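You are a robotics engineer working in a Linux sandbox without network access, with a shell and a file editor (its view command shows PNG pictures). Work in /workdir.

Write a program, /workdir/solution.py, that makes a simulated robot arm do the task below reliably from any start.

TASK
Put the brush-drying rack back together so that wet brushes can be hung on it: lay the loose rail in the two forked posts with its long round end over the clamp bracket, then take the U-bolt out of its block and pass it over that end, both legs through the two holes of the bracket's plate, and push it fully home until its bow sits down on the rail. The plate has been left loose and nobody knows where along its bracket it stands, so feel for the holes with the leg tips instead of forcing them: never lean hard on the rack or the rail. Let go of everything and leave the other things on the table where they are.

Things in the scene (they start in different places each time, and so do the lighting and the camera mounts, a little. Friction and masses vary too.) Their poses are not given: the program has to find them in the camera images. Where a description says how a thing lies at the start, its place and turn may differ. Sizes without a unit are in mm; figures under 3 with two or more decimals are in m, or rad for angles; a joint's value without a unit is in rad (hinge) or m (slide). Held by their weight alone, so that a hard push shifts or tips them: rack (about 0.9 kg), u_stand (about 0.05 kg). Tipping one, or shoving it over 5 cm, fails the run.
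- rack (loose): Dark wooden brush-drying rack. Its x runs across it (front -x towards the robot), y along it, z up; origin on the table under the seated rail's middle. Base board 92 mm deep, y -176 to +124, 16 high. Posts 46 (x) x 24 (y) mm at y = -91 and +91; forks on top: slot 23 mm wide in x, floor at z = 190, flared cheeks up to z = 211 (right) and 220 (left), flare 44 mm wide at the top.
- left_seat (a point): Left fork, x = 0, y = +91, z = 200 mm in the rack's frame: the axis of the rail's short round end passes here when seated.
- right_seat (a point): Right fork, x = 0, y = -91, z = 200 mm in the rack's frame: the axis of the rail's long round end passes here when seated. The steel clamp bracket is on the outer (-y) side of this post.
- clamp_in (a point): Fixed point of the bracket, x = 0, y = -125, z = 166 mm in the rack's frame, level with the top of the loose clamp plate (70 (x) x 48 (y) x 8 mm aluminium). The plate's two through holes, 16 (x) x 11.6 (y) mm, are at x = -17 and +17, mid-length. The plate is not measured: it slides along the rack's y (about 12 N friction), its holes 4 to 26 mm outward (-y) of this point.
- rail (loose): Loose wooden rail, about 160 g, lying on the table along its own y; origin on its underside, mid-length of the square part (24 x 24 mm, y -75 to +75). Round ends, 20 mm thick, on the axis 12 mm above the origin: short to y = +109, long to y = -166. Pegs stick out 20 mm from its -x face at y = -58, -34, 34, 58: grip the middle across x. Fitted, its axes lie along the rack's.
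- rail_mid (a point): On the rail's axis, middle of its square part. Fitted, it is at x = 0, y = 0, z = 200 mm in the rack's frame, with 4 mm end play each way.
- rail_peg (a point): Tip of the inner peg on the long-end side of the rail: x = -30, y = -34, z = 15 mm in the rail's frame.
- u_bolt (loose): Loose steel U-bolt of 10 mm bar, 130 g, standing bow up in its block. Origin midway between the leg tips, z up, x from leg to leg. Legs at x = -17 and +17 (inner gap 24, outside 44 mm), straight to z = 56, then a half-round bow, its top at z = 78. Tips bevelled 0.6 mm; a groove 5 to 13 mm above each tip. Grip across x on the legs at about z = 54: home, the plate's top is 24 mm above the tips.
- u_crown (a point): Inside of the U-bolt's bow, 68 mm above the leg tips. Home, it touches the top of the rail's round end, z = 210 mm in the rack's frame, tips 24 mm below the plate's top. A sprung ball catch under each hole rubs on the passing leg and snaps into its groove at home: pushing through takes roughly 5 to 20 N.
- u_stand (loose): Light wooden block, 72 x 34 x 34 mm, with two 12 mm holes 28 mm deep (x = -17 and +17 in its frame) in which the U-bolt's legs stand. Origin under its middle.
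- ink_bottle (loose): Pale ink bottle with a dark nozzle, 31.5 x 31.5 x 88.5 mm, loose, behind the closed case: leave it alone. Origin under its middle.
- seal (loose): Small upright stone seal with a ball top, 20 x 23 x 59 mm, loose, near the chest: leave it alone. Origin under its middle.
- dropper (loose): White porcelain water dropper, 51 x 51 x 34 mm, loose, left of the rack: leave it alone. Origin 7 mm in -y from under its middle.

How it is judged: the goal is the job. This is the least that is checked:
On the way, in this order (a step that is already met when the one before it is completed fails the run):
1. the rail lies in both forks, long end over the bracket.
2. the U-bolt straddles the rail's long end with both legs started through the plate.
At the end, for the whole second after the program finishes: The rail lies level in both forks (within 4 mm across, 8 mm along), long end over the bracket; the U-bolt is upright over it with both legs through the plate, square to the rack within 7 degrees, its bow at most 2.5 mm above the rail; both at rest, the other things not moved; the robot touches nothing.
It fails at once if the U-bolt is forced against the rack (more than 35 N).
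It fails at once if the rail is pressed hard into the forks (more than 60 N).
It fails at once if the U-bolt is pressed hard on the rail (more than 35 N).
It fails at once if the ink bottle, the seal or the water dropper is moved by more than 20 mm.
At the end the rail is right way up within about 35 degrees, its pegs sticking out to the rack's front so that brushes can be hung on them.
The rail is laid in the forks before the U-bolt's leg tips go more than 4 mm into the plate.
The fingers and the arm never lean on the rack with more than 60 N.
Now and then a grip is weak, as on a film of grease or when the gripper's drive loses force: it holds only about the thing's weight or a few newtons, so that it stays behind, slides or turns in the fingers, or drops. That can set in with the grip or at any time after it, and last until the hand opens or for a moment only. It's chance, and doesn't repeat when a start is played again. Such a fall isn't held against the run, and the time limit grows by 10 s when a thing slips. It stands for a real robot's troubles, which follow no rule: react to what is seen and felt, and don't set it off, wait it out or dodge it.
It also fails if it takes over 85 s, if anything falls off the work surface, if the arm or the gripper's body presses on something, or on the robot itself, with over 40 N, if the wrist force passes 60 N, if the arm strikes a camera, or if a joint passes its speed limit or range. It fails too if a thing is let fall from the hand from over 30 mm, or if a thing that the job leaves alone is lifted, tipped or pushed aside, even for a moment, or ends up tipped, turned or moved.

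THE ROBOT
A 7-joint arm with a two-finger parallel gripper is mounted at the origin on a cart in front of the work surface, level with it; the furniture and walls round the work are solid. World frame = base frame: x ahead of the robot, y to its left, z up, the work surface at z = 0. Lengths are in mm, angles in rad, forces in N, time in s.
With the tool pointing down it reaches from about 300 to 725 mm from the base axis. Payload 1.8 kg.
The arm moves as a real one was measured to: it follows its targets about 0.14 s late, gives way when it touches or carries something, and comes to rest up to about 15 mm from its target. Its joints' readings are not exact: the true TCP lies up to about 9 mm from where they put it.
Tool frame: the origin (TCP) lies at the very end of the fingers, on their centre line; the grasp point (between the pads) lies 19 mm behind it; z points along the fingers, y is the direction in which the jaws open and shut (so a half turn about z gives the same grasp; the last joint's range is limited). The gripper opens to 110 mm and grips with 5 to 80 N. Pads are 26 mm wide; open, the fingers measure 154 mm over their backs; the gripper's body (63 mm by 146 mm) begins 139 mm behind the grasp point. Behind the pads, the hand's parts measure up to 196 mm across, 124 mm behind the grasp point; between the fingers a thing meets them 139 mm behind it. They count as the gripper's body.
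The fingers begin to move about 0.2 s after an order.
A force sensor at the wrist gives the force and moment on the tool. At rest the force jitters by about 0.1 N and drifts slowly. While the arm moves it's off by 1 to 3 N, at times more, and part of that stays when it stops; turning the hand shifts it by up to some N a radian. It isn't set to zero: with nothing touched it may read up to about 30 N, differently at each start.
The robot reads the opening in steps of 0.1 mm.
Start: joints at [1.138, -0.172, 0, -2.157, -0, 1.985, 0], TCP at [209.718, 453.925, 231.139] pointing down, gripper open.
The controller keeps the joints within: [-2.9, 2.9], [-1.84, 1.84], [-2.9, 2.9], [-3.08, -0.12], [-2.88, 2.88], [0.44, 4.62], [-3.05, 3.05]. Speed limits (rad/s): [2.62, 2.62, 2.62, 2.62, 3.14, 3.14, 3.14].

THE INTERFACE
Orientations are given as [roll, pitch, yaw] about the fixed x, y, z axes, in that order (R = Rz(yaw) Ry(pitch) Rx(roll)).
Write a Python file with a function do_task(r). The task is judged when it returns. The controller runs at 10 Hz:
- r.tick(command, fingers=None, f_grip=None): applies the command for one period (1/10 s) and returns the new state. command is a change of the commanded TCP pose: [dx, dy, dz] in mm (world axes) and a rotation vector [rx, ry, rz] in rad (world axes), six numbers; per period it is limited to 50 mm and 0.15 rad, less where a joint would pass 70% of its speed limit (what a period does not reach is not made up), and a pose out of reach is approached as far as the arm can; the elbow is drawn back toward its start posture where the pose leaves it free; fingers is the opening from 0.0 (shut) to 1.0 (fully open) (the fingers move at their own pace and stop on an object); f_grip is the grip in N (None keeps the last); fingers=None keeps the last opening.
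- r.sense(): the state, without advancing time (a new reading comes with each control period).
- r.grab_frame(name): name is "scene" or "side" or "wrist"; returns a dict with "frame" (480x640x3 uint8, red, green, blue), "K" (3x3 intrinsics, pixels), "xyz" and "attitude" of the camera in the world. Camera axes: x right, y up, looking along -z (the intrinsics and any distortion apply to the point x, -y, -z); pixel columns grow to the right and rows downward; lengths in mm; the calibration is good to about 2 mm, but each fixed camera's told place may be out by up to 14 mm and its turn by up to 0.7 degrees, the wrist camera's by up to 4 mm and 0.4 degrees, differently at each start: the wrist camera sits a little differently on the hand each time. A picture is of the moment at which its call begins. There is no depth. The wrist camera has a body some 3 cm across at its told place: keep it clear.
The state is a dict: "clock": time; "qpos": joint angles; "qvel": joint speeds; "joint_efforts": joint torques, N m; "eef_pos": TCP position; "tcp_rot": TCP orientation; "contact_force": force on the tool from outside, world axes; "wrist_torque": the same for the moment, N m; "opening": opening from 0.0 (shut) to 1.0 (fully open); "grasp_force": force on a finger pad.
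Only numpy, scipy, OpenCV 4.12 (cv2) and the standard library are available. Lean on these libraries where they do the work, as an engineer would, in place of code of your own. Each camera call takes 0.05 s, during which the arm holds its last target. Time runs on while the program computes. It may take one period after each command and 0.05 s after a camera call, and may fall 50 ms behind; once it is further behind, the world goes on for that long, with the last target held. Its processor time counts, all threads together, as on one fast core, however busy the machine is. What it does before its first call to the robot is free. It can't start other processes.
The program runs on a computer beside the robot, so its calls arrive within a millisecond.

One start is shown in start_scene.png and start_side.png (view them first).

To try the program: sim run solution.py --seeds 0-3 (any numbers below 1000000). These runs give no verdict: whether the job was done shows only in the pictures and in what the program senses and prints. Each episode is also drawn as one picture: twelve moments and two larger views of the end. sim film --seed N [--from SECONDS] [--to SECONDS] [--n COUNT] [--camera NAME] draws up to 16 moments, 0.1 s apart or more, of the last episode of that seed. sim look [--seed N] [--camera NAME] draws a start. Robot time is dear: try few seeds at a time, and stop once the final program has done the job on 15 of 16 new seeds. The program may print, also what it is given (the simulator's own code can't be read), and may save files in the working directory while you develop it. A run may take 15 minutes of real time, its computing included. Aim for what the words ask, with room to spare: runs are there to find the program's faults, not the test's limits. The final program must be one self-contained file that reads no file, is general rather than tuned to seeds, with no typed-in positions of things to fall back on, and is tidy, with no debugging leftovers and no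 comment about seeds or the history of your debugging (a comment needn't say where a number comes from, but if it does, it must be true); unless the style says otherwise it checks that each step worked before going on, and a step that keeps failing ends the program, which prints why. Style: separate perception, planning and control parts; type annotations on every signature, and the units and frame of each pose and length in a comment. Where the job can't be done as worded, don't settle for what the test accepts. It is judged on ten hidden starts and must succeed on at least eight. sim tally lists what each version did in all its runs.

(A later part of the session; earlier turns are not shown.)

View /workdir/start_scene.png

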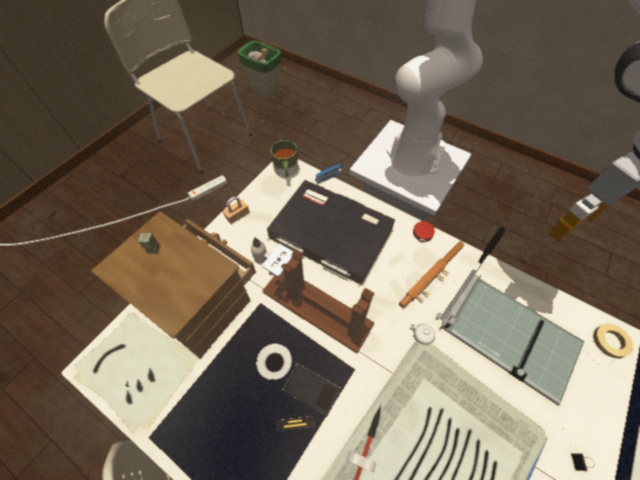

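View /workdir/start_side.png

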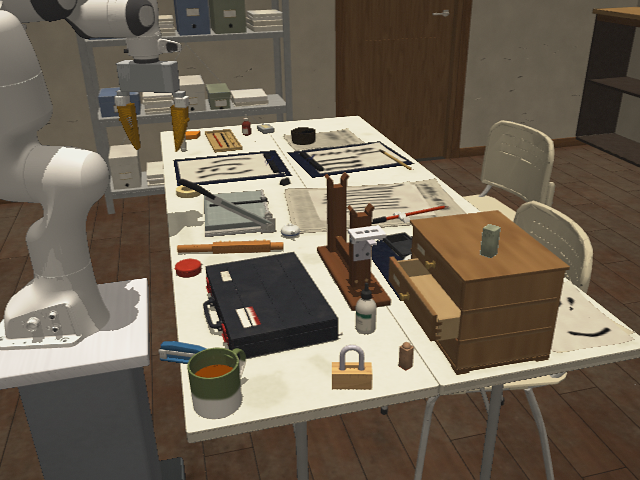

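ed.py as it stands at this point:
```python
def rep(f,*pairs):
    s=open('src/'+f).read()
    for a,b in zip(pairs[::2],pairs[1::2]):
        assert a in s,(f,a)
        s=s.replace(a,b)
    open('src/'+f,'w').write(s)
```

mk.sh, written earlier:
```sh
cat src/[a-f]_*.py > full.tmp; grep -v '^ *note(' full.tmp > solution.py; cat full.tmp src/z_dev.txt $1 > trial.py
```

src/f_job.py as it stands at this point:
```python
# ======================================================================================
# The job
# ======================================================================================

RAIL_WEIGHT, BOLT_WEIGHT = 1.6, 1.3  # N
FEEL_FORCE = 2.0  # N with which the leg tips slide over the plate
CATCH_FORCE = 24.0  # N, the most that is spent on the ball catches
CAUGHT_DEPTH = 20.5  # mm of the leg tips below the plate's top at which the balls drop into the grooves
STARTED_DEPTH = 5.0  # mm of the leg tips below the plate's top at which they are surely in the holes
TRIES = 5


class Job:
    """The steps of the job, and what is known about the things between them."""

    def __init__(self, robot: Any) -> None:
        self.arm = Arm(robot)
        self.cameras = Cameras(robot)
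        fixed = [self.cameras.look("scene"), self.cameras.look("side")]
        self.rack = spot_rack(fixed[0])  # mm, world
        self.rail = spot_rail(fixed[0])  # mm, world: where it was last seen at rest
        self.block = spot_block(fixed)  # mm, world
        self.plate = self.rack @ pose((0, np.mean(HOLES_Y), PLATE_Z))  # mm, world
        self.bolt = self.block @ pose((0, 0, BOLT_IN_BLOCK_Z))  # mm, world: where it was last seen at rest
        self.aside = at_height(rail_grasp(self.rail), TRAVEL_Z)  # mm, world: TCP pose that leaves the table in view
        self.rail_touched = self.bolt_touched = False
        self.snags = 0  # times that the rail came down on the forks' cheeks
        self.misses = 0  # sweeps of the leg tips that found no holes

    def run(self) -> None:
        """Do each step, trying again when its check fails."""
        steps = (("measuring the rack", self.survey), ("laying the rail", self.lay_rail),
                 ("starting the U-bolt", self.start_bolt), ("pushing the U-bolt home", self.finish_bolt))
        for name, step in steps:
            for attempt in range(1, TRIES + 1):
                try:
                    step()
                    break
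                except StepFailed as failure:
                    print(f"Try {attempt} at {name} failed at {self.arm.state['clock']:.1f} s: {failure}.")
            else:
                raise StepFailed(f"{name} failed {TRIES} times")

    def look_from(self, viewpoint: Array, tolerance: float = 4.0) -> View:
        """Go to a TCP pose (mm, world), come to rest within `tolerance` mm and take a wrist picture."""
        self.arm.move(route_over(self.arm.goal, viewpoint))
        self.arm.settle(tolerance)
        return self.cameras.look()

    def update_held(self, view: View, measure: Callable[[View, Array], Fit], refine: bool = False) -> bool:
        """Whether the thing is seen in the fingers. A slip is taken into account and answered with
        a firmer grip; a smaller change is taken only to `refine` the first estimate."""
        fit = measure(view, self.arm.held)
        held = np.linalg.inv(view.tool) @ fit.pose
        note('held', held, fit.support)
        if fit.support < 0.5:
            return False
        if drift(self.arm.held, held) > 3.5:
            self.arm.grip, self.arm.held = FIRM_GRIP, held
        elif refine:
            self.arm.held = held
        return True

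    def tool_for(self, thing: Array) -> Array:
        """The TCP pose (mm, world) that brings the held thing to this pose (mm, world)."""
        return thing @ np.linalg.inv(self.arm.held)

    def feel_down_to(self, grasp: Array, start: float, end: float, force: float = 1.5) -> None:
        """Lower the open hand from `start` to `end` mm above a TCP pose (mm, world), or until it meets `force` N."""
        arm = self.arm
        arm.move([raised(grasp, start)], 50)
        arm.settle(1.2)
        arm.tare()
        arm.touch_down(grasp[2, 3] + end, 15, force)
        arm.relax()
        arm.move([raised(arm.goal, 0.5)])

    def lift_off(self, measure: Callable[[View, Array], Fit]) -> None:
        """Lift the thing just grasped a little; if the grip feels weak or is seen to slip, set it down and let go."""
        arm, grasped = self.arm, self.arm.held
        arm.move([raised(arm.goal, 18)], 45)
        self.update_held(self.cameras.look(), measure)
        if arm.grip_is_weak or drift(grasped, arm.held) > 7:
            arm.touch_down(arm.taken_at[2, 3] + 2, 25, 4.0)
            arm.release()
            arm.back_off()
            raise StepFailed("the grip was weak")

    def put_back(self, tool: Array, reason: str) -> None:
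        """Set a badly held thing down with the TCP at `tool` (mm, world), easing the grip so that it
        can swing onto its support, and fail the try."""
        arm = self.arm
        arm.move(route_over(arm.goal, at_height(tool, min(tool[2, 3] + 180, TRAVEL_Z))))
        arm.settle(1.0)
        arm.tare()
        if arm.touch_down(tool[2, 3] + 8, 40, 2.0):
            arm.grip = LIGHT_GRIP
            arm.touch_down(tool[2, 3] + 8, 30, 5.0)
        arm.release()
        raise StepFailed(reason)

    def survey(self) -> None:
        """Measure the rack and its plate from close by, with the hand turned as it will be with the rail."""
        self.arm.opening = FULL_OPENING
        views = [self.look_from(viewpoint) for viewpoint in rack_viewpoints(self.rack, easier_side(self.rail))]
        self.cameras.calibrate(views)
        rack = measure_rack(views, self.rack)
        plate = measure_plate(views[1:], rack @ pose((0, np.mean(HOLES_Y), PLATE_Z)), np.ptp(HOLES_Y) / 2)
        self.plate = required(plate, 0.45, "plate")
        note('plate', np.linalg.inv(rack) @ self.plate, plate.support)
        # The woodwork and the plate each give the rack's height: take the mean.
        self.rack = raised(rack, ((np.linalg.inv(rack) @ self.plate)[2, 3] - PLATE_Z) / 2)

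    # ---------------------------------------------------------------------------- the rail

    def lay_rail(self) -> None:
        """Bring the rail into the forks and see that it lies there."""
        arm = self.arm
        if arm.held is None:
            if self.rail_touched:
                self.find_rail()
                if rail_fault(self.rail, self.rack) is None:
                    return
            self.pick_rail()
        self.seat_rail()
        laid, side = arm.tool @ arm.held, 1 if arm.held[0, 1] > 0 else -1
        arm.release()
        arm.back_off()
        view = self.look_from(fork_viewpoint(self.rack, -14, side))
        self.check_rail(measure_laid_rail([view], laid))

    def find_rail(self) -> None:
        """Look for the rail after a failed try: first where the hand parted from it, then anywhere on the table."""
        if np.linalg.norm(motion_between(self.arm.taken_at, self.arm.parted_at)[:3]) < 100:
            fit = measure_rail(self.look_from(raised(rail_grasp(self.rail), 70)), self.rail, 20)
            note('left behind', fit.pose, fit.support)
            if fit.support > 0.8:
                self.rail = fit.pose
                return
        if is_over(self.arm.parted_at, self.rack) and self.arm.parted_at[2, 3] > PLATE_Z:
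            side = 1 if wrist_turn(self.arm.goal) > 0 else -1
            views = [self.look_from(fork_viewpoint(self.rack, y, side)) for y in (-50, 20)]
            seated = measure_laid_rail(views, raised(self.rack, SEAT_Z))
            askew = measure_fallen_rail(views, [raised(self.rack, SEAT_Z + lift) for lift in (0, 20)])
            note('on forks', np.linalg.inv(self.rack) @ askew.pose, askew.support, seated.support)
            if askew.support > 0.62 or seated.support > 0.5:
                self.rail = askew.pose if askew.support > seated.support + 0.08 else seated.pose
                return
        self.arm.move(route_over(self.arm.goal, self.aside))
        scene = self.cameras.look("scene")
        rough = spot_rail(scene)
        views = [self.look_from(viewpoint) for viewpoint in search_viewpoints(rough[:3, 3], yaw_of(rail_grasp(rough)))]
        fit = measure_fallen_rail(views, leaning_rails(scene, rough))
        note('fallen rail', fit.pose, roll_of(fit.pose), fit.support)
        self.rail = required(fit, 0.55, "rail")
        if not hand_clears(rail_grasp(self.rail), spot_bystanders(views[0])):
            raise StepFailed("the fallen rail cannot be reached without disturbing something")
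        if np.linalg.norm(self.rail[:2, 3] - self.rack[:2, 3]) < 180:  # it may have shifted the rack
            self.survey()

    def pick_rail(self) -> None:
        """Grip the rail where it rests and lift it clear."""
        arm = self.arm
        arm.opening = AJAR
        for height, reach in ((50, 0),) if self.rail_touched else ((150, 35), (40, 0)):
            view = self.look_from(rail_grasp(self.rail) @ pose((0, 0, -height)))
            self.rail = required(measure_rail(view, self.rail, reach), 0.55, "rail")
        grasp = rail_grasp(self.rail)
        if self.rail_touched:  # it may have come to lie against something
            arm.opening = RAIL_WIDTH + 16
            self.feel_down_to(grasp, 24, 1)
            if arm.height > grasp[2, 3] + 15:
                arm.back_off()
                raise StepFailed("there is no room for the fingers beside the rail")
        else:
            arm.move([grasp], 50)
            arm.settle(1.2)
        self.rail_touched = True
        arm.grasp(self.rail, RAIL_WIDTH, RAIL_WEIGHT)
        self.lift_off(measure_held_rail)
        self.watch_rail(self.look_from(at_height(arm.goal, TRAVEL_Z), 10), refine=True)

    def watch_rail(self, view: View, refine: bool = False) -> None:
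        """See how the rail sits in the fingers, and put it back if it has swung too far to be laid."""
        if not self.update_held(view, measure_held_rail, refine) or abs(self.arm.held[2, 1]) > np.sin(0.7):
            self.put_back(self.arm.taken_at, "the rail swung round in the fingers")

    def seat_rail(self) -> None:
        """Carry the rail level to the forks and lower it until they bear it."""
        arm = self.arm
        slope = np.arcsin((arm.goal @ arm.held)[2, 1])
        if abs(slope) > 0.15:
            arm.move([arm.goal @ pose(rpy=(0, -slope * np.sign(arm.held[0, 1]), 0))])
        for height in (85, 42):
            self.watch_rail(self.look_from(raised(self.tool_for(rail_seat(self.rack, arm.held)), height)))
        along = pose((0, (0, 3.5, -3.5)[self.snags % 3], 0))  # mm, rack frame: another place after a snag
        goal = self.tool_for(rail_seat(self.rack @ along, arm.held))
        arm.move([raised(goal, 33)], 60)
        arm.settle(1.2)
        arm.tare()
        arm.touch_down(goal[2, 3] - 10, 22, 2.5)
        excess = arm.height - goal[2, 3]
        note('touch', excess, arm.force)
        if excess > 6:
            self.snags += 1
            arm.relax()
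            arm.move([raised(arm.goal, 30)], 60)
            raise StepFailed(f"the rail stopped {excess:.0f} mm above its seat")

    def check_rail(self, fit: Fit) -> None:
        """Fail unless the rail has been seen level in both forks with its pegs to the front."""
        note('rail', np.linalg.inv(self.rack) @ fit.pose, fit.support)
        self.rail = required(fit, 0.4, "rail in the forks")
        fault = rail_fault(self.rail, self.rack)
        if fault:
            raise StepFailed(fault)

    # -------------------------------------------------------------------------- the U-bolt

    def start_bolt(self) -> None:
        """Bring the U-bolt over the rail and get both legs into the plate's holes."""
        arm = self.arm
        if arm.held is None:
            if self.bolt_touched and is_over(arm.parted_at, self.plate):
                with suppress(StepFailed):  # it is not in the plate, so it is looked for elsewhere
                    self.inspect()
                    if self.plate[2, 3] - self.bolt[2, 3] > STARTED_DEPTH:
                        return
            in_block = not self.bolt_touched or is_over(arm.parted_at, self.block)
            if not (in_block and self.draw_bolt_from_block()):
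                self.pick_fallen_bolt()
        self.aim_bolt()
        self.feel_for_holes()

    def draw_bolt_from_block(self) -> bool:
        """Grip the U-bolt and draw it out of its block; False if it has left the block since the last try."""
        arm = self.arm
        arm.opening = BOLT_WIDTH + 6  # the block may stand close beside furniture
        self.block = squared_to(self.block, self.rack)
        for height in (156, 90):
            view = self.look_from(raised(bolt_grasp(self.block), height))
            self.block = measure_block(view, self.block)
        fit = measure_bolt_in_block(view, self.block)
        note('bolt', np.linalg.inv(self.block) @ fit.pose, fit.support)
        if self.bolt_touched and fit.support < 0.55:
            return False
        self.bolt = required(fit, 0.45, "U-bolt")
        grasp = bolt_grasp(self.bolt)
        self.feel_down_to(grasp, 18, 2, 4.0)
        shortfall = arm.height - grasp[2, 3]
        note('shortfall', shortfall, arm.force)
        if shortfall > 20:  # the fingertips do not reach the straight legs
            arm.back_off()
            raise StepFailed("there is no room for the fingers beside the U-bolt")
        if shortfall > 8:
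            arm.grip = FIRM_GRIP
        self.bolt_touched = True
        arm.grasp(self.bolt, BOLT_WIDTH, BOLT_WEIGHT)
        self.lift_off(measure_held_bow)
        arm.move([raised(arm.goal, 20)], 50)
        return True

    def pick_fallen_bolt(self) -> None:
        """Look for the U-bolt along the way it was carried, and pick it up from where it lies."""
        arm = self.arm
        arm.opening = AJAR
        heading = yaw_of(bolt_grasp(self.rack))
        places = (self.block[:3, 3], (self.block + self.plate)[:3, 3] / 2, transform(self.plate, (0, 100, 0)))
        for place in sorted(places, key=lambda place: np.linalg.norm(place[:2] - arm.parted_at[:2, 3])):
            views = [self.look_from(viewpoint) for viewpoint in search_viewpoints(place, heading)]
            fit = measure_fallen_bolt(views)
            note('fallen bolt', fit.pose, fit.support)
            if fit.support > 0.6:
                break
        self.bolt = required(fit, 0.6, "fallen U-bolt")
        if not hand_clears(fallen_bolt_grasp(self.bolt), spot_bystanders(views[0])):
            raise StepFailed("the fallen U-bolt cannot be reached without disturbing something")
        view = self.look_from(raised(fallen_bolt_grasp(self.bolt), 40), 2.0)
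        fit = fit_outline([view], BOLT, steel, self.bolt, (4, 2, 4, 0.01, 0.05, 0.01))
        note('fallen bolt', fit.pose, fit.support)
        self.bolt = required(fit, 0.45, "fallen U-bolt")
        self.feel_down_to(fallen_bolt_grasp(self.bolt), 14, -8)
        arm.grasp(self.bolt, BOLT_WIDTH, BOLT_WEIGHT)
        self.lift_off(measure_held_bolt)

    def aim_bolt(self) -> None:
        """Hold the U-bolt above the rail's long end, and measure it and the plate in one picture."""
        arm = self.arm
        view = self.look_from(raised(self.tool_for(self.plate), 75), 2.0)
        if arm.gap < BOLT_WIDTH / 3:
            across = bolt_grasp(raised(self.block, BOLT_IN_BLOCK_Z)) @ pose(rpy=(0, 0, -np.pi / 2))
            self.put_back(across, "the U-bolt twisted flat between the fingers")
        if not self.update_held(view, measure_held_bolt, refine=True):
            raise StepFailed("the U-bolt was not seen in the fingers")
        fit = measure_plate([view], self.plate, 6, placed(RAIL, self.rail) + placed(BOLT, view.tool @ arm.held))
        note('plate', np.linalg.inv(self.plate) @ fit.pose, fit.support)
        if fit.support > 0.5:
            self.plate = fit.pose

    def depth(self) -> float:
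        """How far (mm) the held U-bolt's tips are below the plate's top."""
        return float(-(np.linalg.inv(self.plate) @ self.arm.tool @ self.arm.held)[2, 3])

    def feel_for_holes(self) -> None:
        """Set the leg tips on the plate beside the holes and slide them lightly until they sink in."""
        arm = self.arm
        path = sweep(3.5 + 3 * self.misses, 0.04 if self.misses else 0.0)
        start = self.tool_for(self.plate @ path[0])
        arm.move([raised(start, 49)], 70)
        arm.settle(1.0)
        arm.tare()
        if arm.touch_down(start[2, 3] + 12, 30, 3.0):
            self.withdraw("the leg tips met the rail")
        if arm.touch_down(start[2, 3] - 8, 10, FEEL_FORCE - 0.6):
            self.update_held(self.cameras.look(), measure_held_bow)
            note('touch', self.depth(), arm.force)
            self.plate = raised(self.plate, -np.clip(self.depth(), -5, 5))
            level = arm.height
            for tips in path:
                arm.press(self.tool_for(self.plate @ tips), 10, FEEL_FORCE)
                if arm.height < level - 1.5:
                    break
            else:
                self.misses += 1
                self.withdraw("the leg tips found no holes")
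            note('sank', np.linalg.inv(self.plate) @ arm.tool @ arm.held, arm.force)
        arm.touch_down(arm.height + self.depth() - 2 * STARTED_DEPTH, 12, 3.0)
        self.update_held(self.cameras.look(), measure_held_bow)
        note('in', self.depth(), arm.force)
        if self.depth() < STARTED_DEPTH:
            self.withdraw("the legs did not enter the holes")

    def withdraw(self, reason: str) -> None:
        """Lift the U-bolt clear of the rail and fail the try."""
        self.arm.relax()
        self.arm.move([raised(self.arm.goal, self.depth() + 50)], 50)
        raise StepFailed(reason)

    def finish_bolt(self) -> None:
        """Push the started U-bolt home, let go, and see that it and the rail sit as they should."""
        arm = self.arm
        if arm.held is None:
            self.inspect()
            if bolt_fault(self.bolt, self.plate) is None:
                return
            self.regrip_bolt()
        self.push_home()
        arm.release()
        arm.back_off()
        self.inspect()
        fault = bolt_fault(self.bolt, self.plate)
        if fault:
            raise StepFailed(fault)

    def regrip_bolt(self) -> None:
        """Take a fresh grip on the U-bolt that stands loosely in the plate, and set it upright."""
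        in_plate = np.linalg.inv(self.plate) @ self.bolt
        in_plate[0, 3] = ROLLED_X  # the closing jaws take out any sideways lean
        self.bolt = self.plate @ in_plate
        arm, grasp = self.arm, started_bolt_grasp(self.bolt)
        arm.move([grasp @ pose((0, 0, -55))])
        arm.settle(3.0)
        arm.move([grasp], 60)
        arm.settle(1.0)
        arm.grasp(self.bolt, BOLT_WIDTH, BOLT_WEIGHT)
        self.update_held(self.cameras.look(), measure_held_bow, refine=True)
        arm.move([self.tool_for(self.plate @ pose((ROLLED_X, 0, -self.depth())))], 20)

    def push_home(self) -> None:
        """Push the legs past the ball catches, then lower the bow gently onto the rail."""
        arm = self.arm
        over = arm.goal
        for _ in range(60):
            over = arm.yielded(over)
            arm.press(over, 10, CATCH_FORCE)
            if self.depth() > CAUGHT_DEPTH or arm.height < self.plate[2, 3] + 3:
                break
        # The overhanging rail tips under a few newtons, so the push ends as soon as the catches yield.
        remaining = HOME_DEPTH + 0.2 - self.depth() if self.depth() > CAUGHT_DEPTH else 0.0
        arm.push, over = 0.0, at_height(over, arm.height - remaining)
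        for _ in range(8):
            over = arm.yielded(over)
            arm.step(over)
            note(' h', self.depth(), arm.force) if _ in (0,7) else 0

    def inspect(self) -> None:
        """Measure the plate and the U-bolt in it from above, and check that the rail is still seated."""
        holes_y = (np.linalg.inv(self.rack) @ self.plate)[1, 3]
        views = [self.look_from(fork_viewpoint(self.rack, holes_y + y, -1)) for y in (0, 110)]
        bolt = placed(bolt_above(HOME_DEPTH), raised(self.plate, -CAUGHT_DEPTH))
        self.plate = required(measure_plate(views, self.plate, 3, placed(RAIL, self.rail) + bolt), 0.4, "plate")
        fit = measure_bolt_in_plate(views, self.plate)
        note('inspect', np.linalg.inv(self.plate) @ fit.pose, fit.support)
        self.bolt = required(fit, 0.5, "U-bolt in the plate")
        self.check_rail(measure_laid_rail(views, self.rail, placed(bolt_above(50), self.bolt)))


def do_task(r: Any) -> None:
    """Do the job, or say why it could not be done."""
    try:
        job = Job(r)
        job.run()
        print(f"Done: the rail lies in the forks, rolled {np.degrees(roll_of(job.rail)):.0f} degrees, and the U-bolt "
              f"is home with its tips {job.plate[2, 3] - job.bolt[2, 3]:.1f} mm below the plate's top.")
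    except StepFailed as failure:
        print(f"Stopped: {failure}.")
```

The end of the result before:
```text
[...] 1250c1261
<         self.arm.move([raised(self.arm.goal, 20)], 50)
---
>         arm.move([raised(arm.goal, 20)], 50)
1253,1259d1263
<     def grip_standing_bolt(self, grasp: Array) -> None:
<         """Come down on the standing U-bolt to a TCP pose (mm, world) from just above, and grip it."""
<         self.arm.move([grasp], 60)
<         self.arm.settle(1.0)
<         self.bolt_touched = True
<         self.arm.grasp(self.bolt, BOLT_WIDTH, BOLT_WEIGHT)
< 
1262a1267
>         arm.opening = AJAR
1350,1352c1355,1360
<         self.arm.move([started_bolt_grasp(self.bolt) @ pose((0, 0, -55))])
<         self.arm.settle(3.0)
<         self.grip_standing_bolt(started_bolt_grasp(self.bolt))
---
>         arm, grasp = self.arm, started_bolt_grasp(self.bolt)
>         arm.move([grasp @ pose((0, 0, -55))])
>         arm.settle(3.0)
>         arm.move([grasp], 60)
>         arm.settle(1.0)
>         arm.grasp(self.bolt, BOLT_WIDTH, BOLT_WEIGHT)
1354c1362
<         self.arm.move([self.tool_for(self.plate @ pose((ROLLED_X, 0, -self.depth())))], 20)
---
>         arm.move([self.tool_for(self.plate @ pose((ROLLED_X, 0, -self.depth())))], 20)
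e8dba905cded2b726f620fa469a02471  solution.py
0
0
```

```bash
cd /workdir && sim run solution.py --seeds 200-205 2>&1 | tail -50
```

```text
seed 200: ran (49.79 s, 0.49 s of it while the program computed)
  peaks (forces smoothed over 0.04 s; joint_speed as a share of its limit): {'wrist_N': 4.36, 'joint_speed': 0.56}
  printed:
    Done: the rail lies in the forks, rolled -2 degrees, and the U-bolt is home with its tips 23.0 mm below the plate's top.
seed 201: ran (45.43 s, 0.53 s of it while the program computed)
  peaks (forces smoothed over 0.04 s; joint_speed as a share of its limit): {'wrist_N': 4.5, 'joint_speed': 0.38}
  printed:
    Done: the rail lies in the forks, rolled -1 degrees, and the U-bolt is home with its tips 23.0 mm below the plate's top.
seed 202: ran (48.19 s, 0.49 s of it while the program computed)
  peaks (forces smoothed over 0.04 s; joint_speed as a share of its limit): {'wrist_N': 4.1, 'joint_speed': 0.58}
  printed:
    Done: the rail lies in the forks, rolled -3 degrees, and the U-bolt is home with its tips 24.5 mm below the plate's top.
seed 203: ran (48.27 s, 0.57 s of it while the program computed)
  peaks (forces smoothed over 0.04 s; joint_speed as a share of its limit): {'wrist_N': 4.15, 'joint_speed': 0.57}
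  printed:
    Done: the rail lies in the forks, rolled -5 degrees, and the U-bolt is home with its tips 23.8 mm below the plate's top.
seed 204: ran (57.24 s, 0.59 s of it while the program computed)
  peaks (forces smoothed over 0.04 s; joint_speed as a share of its limit): {'wrist_N': 4.45, 'joint_speed': 0.59}
  printed:
    Try 1 at starting the U-bolt failed at 32.7 s: the grip was weak.
    Done: the rail lies in the forks, rolled -6 degrees, and the U-bolt is home with its tips 24.0 mm below the plate's top.
seed 205: ran (46.9 s, 0.5 s of it while the program computed)
  peaks (forces smoothed over 0.04 s; joint_speed as a share of its limit): {'wrist_N': 3.89, 'joint_speed': 0.37}
  printed:
    Done: the rail lies in the forks, rolled -9 degrees, and the U-bolt is home with its tips 23.8 mm below the plate's top.
seed 200 drawn, picture: /workdir/pics/film_79_200.png
seed 201 drawn, picture: /workdir/pics/film_79_201.png
seed 202 drawn, picture: /workdir/pics/film_79_202.png
seed 203 drawn, picture: /workdir/pics/film_79_203.png
seed 204 drawn, picture: /workdir/pics/film_79_204.png
seed 205 drawn, picture: /workdir/pics/film_79_205.png
6 run
```

```bash
cd /workdir && sim run solution.py --seeds 206-210 2>&1 | tail -50
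```

```text
seed 206: ran (48.52 s, 0.52 s of it while the program computed)
  peaks (forces smoothed over 0.04 s; joint_speed as a share of its limit): {'wrist_N': 6.77, 'joint_speed': 0.59}
  printed:
    Done: the rail lies in the forks, rolled 2 degrees, and the U-bolt is home with its tips 23.6 mm below the plate's top.
seed 207: ran (74.19 s, 0.44 s of it while the program computed)
  peaks (forces smoothed over 0.04 s; joint_speed as a share of its limit): {'wrist_N': 15.33, 'joint_speed': 0.53}
  printed:
    Try 1 at laying the rail failed at 14.6 s: the grip was weak.
    Try 1 at starting the U-bolt failed at 41.9 s: there is no room for the fingers beside the U-bolt.
    Try 2 at starting the U-bolt failed at 50.0 s: the fingers closed to 32 mm instead of 44 mm.
    Try 3 at starting the U-bolt failed at 57.8 s: there is no room for the fingers beside the U-bolt.
    Try 4 at starting the U-bolt failed at 65.2 s: there is no room for the fingers beside the U-bolt.
    Try 5 at starting the U-bolt failed at 72.9 s: the fingers closed to 32 mm instead of 44 mm.
    Stopped: starting the U-bolt failed 5 times.
seed 208: ran (45.63 s, 0.53 s of it while the program computed)
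  peaks (forces smoothed over 0.04 s; joint_speed as a share of its limit): {'wrist_N': 3.91, 'joint_speed': 0.52}
  printed:
    Done: the rail lies in the forks, rolled -5 degrees, and the U-bolt is home with its tips 24.6 mm below the plate's top.
seed 209: ran (50.04 s, 0.64 s of it while the program computed)
  peaks (forces smoothed over 0.04 s; joint_speed as a share of its limit): {'wrist_N': 4.27, 'joint_speed': 0.59}
  printed:
    Done: the rail lies in the forks, rolled 0 degrees, and the U-bolt is home with its tips 23.6 mm below the plate's top.
seed 210: ran (48.61 s, 0.51 s of it while the program computed)
  peaks (forces smoothed over 0.04 s; joint_speed as a share of its limit): {'wrist_N': 4.09, 'joint_speed': 0.6}
  printed:
    Done: the rail lies in the forks, rolled -7 degrees, and the U-bolt is home with its tips 24.3 mm below the plate's top.
seed 206 drawn, picture: /workdir/pics/film_84_206.png
seed 207 drawn, picture: /workdir/pics/film_84_207.png
seed 208 drawn, picture: /workdir/pics/film_84_208.png
seed 209 drawn, picture: /workdir/pics/film_84_209.png
seed 210 drawn, picture: /workdir/pics/film_84_210.png
5 run
```

View /workdir/pics/film_84_207.png

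```bash
cd /workdir && sim film --seed 207 --from 39 --to 49.2 --n 4 --camera side; cp $(ls -t pics/part_*207.png | head -1) a.png; grep -n "def measure_held_bow" -B22 -A16 solution.py; grep -n "def measure_bolt_in_block" -B16 -A10 solution.py; grep -n "def drift" -A8 solution.py;  grep -n "def spot_bystanders" -A28 solution.py
```

View /workdir/a.png

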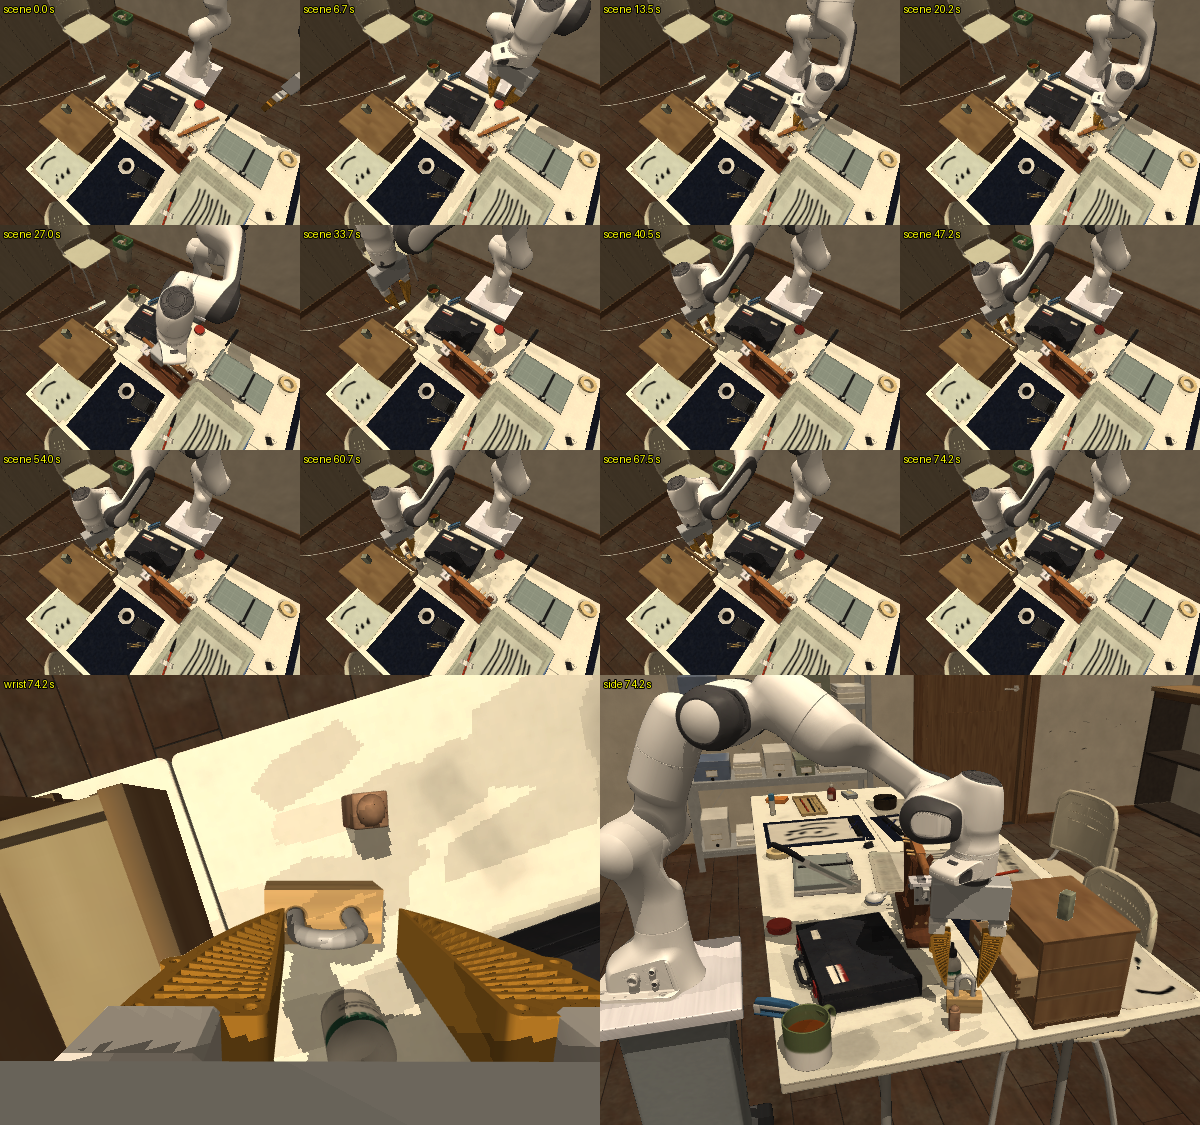

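```text
picture: /workdir/pics/part_5_207.png
567-    If it is no longer there, it is looked for turned about the pads and slid along its own z by `slides` (mm).
568-    """
569-    kept = fit_outline([view], shape, colour, view.tool @ held, doubt, reaches=(5, 3, 2, 2))
570-    if kept.support > 0.85:
571-        return kept
572-    pivot = pose((0, 0, -PAD_DEPTH / 2))
573-    starts = [view.tool @ pivot @ pose(rpy=(0, turn, 0)) @ np.linalg.inv(pivot) @ held @ pose((0, 0, slide))
574-              for turn in (0, -0.25, 0.25, -0.55, 0.55, -0.9, 0.9) for slide in slides]
575-    moved = best(fit_outline([view], shape, colour, start, (0.4, 5, 5, 0.15, 0.003, doubt[5])) for start in starts)
576-    return moved if moved.support > kept.support + 0.12 else kept
577-
578-
579-def measure_held_rail(view: View, held: Array) -> Fit:
580-    """Pose of the rail (mm, world) in the fingers, where it was last at `held` (mm, tool frame)."""
581-    return measure_held(view, RAIL, rail_wood, held, (0.5, 4, 4, 0.1, 0.003, 0.01), (0, -8))
582-
583-
584-def measure_held_bolt(view: View, held: Array) -> Fit:
585-    """Pose of the U-bolt (mm, world) hanging in the fingers, where it was last at `held` (mm, tool frame)."""
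586-    return measure_held(view, BOLT, steel, held, (0.3, 1.5, 1.5, 0.04, 0.002, 0.03), (0, -10, -20, 12))
587-
588-
589:def measure_held_bow(view: View, held: Array) -> Fit:
590-    """Pose of the U-bolt (mm, world) with its legs hidden, where it may have slid from `held` (mm, tool frame)."""
591-    fits = [fit_outline([view], bolt_above(50), steel, view.tool @ held @ pose((0, 0, slide)),
592-                        (0.3, 0.1, 5, 0.002, 0.002, 0.03), reaches=(4, 3, 2)) for slide in (0, *range(-20, 30, 5))]
593-    return fits[0] if fits[0].support > best(fits).support - 0.1 else best(fits)
594-
595-
596-class Cameras:
597-    """Takes pictures, and corrects the wrist camera's mount by the fingertips that it sees."""
598-
599-    def __init__(self, robot: Any) -> None:
600-        self.robot = robot
601-        state, shot = robot.sense(), robot.grab_frame("wrist")
602-        tool = pose(state["eef_pos"], state["tcp_rot"])
603-        self.told_mount = np.linalg.inv(tool) @ self.told_pose(shot)  # mm, tool frame
604-        self.mount = self.told_mount  # mm, tool frame
605-
519-                tops.append(view.camera[:3, 3] + distance * ray + 15 * UP)
520-    return tops
521-
522-
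523-def measure_block(view: View, rough: Array) -> Array:
524-    """Pose of the U-bolt's block (mm, world) from a wrist view."""
525-    guess = snap(view, BLOCK, wood(view.image), turned([rough], np.linspace(-0.6, 0.6, 13)), 35)[0].pose
526-    bolt = placed(BOLT, guess @ pose((0, 0, BOLT_IN_BLOCK_Z)))
527-    return required(fit_outline([view], BLOCK, wood, guess, (15, 15, 6, 0.002, 0.002, 0.1), bolt), 0.5, "block")
528-
529-
530-def bolt_above(height: float) -> Shape:
531-    """The part of the U-bolt above `height` (mm, U-bolt frame)."""
532-    return [np.maximum(part, (-np.inf, -np.inf, height)) for part in BOLT]
533-
534-
535:def measure_bolt_in_block(view: View, block: Array) -> Fit:
536-    """Pose of the U-bolt (mm, world) standing in its block (mm, world), or perched on the rims of the holes."""
537-    sunk = fit_outline([view], bolt_above(BLOCK_TOP_Z - BOLT_IN_BLOCK_Z), steel, block @ pose((0, 0, BOLT_IN_BLOCK_Z)),
538-                       (1, 0.5, 0.3, 0.02, 0.002, 0.02), reaches=(6, 4, 3, 2, 2))
539-    perched = fit_outline([view], BOLT, steel, block @ pose((0, 0, BLOCK_TOP_Z)), (2, 2, 0.5, 0.02, 0.002, 0.05))
540-    return perched if perched.support > sunk.support + 0.25 else sunk
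541-
542-
543-def measure_bolt_in_plate(views: Sequence[View], plate: Array) -> Fit:
544-    """Pose of the U-bolt (mm, world) standing in the plate (mm, world), from two wrist views of its bow."""
545-    bow = placed(bolt_above(50), pose((0, 0, -20)))  # mm, origin where the holes hold the legs
75:def drift(start: Array, end: Array) -> float:
76-    """How far apart two poses (mm, same frame) are, in mm, counting a degree of turn as a millimetre."""
77-    motion = motion_between(start, end)
78-    return float(np.linalg.norm([*motion[:3], *np.degrees(motion[3:])]))
79-
80-
81-def yaw_of(frame: Array) -> float:
82-    """Heading (rad) of a pose's x axis in its parent frame."""
83-    return float(np.arctan2(frame[1, 0], frame[0, 0]))
510:def spot_bystanders(view: View) -> list[Array]:
511-    """Tops (mm, world) of what looks from above like the ink bottle's dark nozzle or the brown seal."""
512-    tops = []
513-    for mask, height in ((view.image.max(axis=2) < 60, 75), (wood(view.image) > 0.5, 40)):
514-        _, _, stats, centres = cv2.connectedComponentsWithStats(mask.astype(np.uint8))
515-        for (_, _, width, length, area), centre in zip(stats[1:], centres[1:]):
516-            ray = view.camera[:3, :3] @ np.linalg.solve(view.intrinsics, (*centre, 1))
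517-            distance = (height - view.camera[2, 3]) / ray[2]
518-            if 13 < np.sqrt(area) * distance / view.intrinsics[0, 0] < 38 and area > 0.35 * max(width, length) ** 2:
519-                tops.append(view.camera[:3, 3] + distance * ray + 15 * UP)
520-    return tops
521-
522-
523-def measure_block(view: View, rough: Array) -> Array:
524-    """Pose of the U-bolt's block (mm, world) from a wrist view."""
525-    guess = snap(view, BLOCK, wood(view.image), turned([rough], np.linspace(-0.6, 0.6, 13)), 35)[0].pose
526-    bolt = placed(BOLT, guess @ pose((0, 0, BOLT_IN_BLOCK_Z)))
527-    return required(fit_outline([view], BLOCK, wood, guess, (15, 15, 6, 0.002, 0.002, 0.1), bolt), 0.5, "block")
528-
529-
530-def bolt_above(height: float) -> Shape:
531-    """The part of the U-bolt above `height` (mm, U-bolt frame)."""
532-    return [np.maximum(part, (-np.inf, -np.inf, height)) for part in BOLT]
533-
534-
535-def measure_bolt_in_block(view: View, block: Array) -> Fit:
536-    """Pose of the U-bolt (mm, world) standing in its block (mm, world), or perched on the rims of the holes."""
537-    sunk = fit_outline([view], bolt_above(BLOCK_TOP_Z - BOLT_IN_BLOCK_Z), steel, block @ pose((0, 0, BOLT_IN_BLOCK_Z)),
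538-                       (1, 0.5, 0.3, 0.02, 0.002, 0.02), reaches=(6, 4, 3, 2, 2))
```

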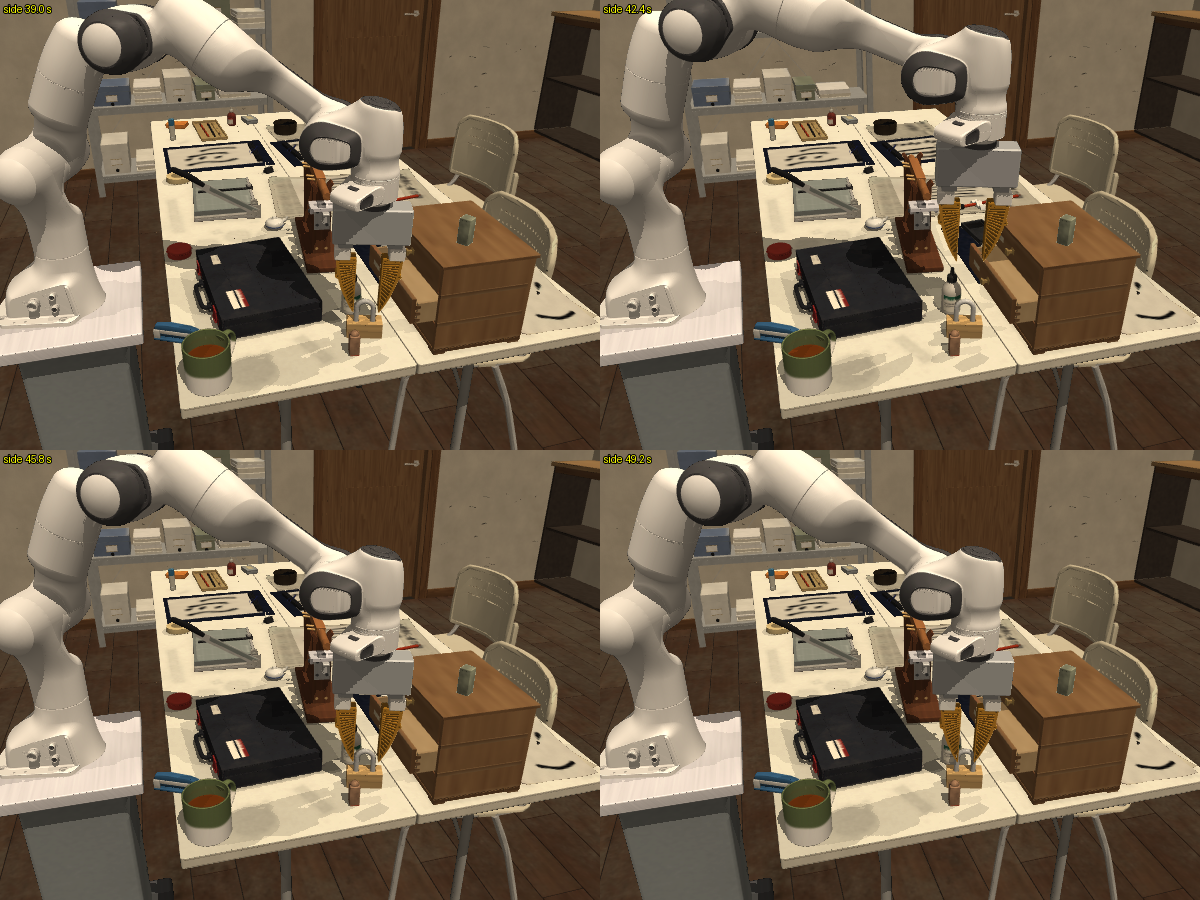

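```bash
cd /workdir && set -e; python3 - <<'E'
from ed import rep
rep('f_job.py','''        self.feel_down_to(grasp, 18, 2, 4.0)
        shortfall = arm.height - grasp[2, 3]
        note('shortfall', shortfall, arm.force)
        if shortfall > 20:  # the fingertips do not reach the straight legs
            arm.back_off()
            raise StepFailed("there is no room for the fingers beside the U-bolt")
        if shortfall > 8:
            arm.grip = FIRM_GRIP
''','''        self.feel_down_to(grasp, 20, 2, 3.0)
        note('shortfall', arm.height - grasp[2, 3], arm.force, self.block)
        if arm.height > grasp[2, 3] + 8:
            self.make_room()
            arm.back_off()
            raise StepFailed("there was no room for the fingers beside the U-bolt")
''')
rep('f_job.py','''    def pick_fallen_bolt(self) -> None:
''','''    def make_room(self) -> None:
        """Pinch the bow with the fingertips and slide the U-bolt in its block a little towards the robot."""
        if self.slides == MAX_SLIDES:
            return
        self.slides += 1
        arm, opening = self.arm, self.arm.opening
        slide = pose(-SLIDE * self.block[:3, 0])  # mm, world
        arm.grip = GRIP / 2
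        arm.set_fingers(0)
        try:
            arm.move([slide @ arm.goal], 20)
            arm.settle(1.5)
            self.block = slide @ self.block
        finally:
            arm.set_fingers(opening)
            arm.grip = GRIP

    def pick_fallen_bolt(self) -> None:
''')
rep('f_job.py','''TRIES = 5
''','''SLIDE, MAX_SLIDES = 10.0, 2  # mm by which a hemmed-in block is slid along its -x, and how often at most
TRIES = 5
''')
rep('f_job.py','''        self.misses = 0  # sweeps of the leg tips that found no holes
''','''        self.misses = 0  # sweeps of the leg tips that found no holes
        self.slides = 0  # times that the block was slid to make room for the fingers
''')
E
sh mk.sh
sim run trial.py --seeds 207 2>&1 | tail -32; sh mk.sh only_bolt.py;  sim run trial.py --seeds 109 2>&1 | tail -32
```

```text
    4.9 plate [  -0.5 -133.8  168.3   -0.     0.    -0.2] 0.97
    12.6 held [  12.3   -0.3   17.1 -178.4    0.1   90. ] 0.85
    Try 1 at laying the rail failed at 13.4 s: it slipped out of the fingers.
    14.5 left behind [ 427.2  231.5   14.8    0.3    0.9 -122.1] 0.97
    19.6 held [ 12.9   0.2  -6.7 179.9   0.   90. ] 0.98
    20.8 held [  13.     0.3   -6.2 -179.5    0.1   90.1] 0.98
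    23.5 held [ 12.9  -0.1  -7.6 179.    0.1  90.2] 0.72
    24.3 held [ 12.9  -0.1  -8.  178.9   0.1  90.2] 0.73
    27.3 touch -3.97 [-1.3 -0.3  5.7]
    29.4 rail [ -1.3   0.8 194.7   0.2   1.9   0.3] 0.95
    35.3 bolt [-0.   0.   6.  -0.1 -0.   0.2] 0.87
    39.9 shortfall 20.25 [ 1.6 -2.6 -3.9] [ 600.9 -278.8    4.9    0.6   -0.1  -16.8]
    Try 1 at starting the U-bolt failed at 44.3 s: there was no room for the fingers beside the U-bolt.
    46.4 bolt [-0.7 -0.2  6.  -0.7 -0.   0.5] 0.85
    49.8 shortfall 0.94 [-1.  -0.   0.7] [ 593.1 -276.7    5.2    0.6   -0.1  -16.6]
    50.9 held [  0.7   0.1  32.4 180.    0.1 -90. ] 0.87
    53.9 held [  -0.5   -0.2   34.3 -179.4    0.1  -89.8] 0.91
    53.9 plate [ 0.9 -0.1  0.   0.  -0.   0. ] 0.95
    57.9 held [  -0.5   -0.2   34.2 -179.4    0.1  -89.8] 0.79
    57.9 touch -0.3 [-0.9  0.3  3.7]
    59.2 sank [-0.7  1.1 -2.2  0.   0.1  0.3] [0.3 0.4 0.5]
    60.1 held [  -0.5   -0.2   34.3 -179.4    0.1  -89.6] 0.83
    60.1 in 11.24 [-0.2  0.1  0. ]
    61.5  h 24.58 [-1.3  0.4  4.3]
    62.2  h 24.03 [-0.5  0.3  2.7]
    65.8 inspect [ -0.2  -0.1 -23.8  -0.3   0.    0.3] 0.78
    65.8 rail [  0.7   1.  197.    0.3   1.7  -0.5] 0.87
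    Done: the rail lies in the forks, rolled 1 degrees, and the U-bolt is home with its tips 23.8 mm below the plate's top.
    WEAK 11.8 40.1 9 2.0266426034504548
    log 870.02
seed 207 drawn, picture: /workdir/pics/film_85_207.png
1 run
seed 109: ran (27.49 s, 0.34 s of it while the program computed)
  peaks (forces smoothed over 0.04 s; joint_speed as a share of its limit): {'wrist_N': 8.93, 'joint_speed': 0.39}
  printed:
    5.1 plate [  -0.8 -141.1  172.    -0.    -0.    -0. ] 0.98
    11.0 bolt [-0.1  0.1  6.  -0.8 -0.   0.2] 0.82
    16.3 shortfall 11.33 [-1.4  5.5 -0.7] [ 596.  -265.6    4.8    0.6   -0.6  -10.6]
    18.9 fail there was no room for the fingers beside the U-bolt [ 586.  -262.2  122.9 -179.2   -0.1 -100.3]
    20.6 bolt [-0.9  0.1  6.  -1.  -0.   0.1] 0.87
    24.3 shortfall 1.41 [-1.9 -0.2  1.8] [ 585.5 -260.5    4.5    0.5   -0.7  -10.4]
    25.4 held [   0.3    0.    35.7 -180.     0.   -90.1] 0.88
    Stopped: probe over.
    WEAK 16.4 24.5 14 1.1811401425075019
    log 900.05
seed 109 drawn, picture: /workdir/pics/film_86_109.png
1 run
```

View /workdir/pics/film_85_207.png

```bash
cd /workdir && sh mk.sh; md5sum solution.py; awk 'length>120' solution.py | wc -l; grep -n -i "note(\|seed" solution.py | wc -l; grep -n "def draw_bolt_from_block" -A44 solution.py
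```

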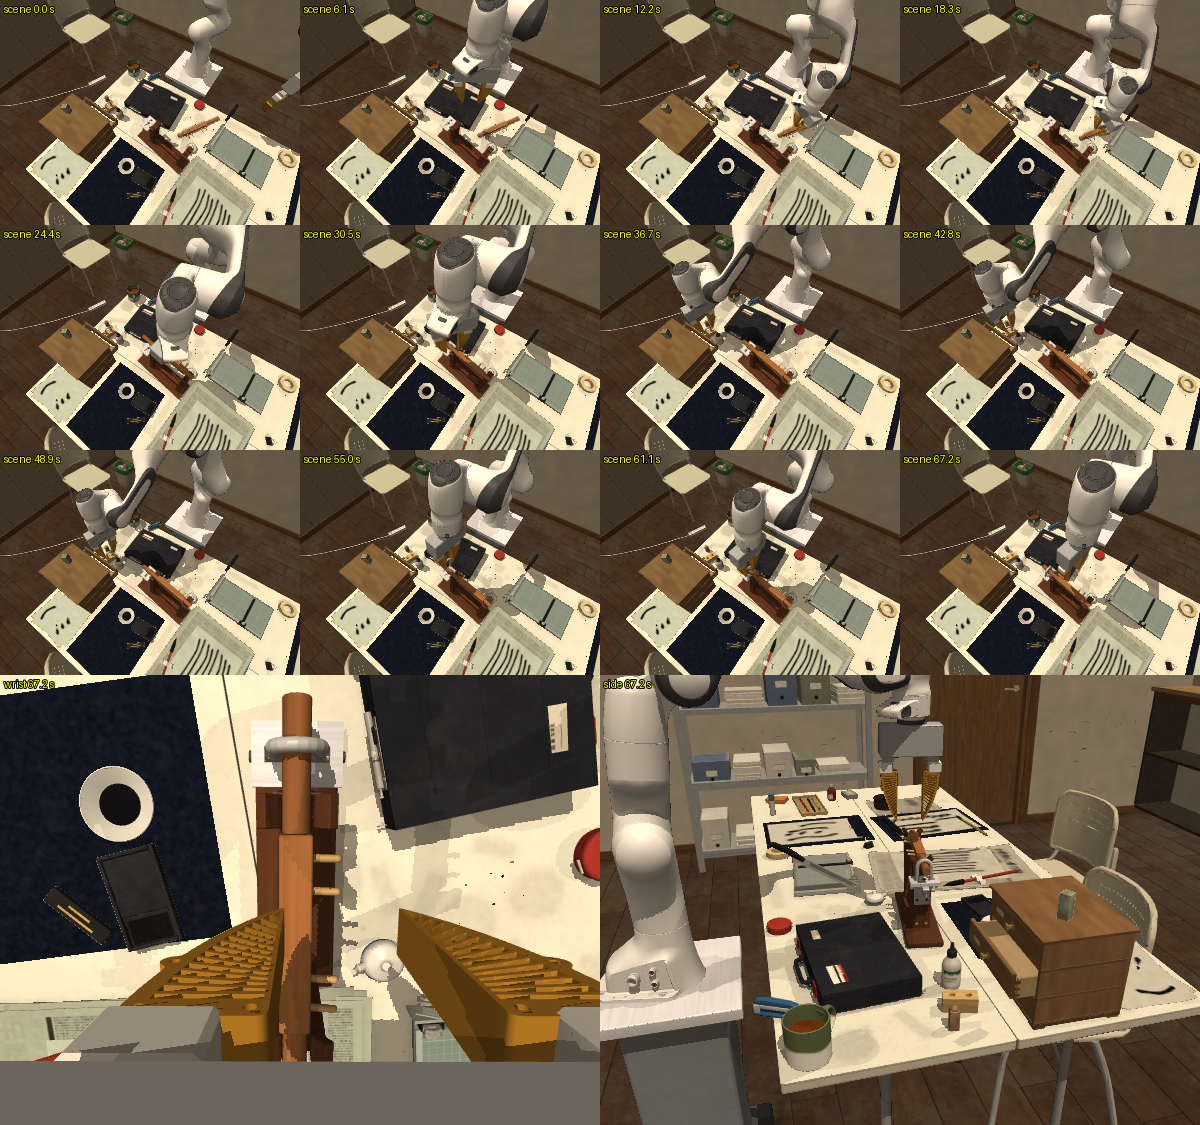

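```text
8f1f97df21ee4b9dff5776228bb71d39  solution.py
0
0
1240:    def draw_bolt_from_block(self) -> bool:
1241-        """Grip the U-bolt and draw it out of its block; False if it has left the block since the last try."""
1242-        arm = self.arm
1243-        arm.opening = BOLT_WIDTH + 6  # the block may stand close beside furniture
1244-        self.block = squared_to(self.block, self.rack)
1245-        for height in (156, 90):
1246-            view = self.look_from(raised(bolt_grasp(self.block), height))
1247-            self.block = measure_block(view, self.block)
1248-        fit = measure_bolt_in_block(view, self.block)
1249-        if self.bolt_touched and fit.support < 0.55:
1250-            return False
1251-        self.bolt = required(fit, 0.45, "U-bolt")
1252-        grasp = bolt_grasp(self.bolt)
1253-        self.feel_down_to(grasp, 20, 2, 3.0)
1254-        if arm.height > grasp[2, 3] + 8:
1255-            self.make_room()
1256-            arm.back_off()
1257-            raise StepFailed("there was no room for the fingers beside the U-bolt")
1258-        self.bolt_touched = True
1259-        arm.grasp(self.bolt, BOLT_WIDTH, BOLT_WEIGHT)
1260-        self.lift_off(measure_held_bow)
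1261-        arm.move([raised(arm.goal, 20)], 50)
1262-        return True
1263-
1264-    def make_room(self) -> None:
1265-        """Pinch the bow with the fingertips and slide the U-bolt in its block a little towards the robot."""
1266-        if self.slides == MAX_SLIDES:
1267-            return
1268-        self.slides += 1
1269-        arm, opening = self.arm, self.arm.opening
1270-        slide = pose(-SLIDE * self.block[:3, 0])  # mm, world
1271-        arm.grip = GRIP / 2
1272-        arm.set_fingers(0)
1273-        try:
1274-            arm.move([slide @ arm.goal], 20)
1275-            arm.settle(1.5)
1276-            self.block = slide @ self.block
1277-        finally:
1278-            arm.set_fingers(opening)
1279-            arm.grip = GRIP
1280-
1281-    def pick_fallen_bolt(self) -> None:
1282-        """Look for the U-bolt along the way it was carried, and pick it up from where it lies."""
1283-        arm = self.arm
1284-        arm.opening = AJAR
```

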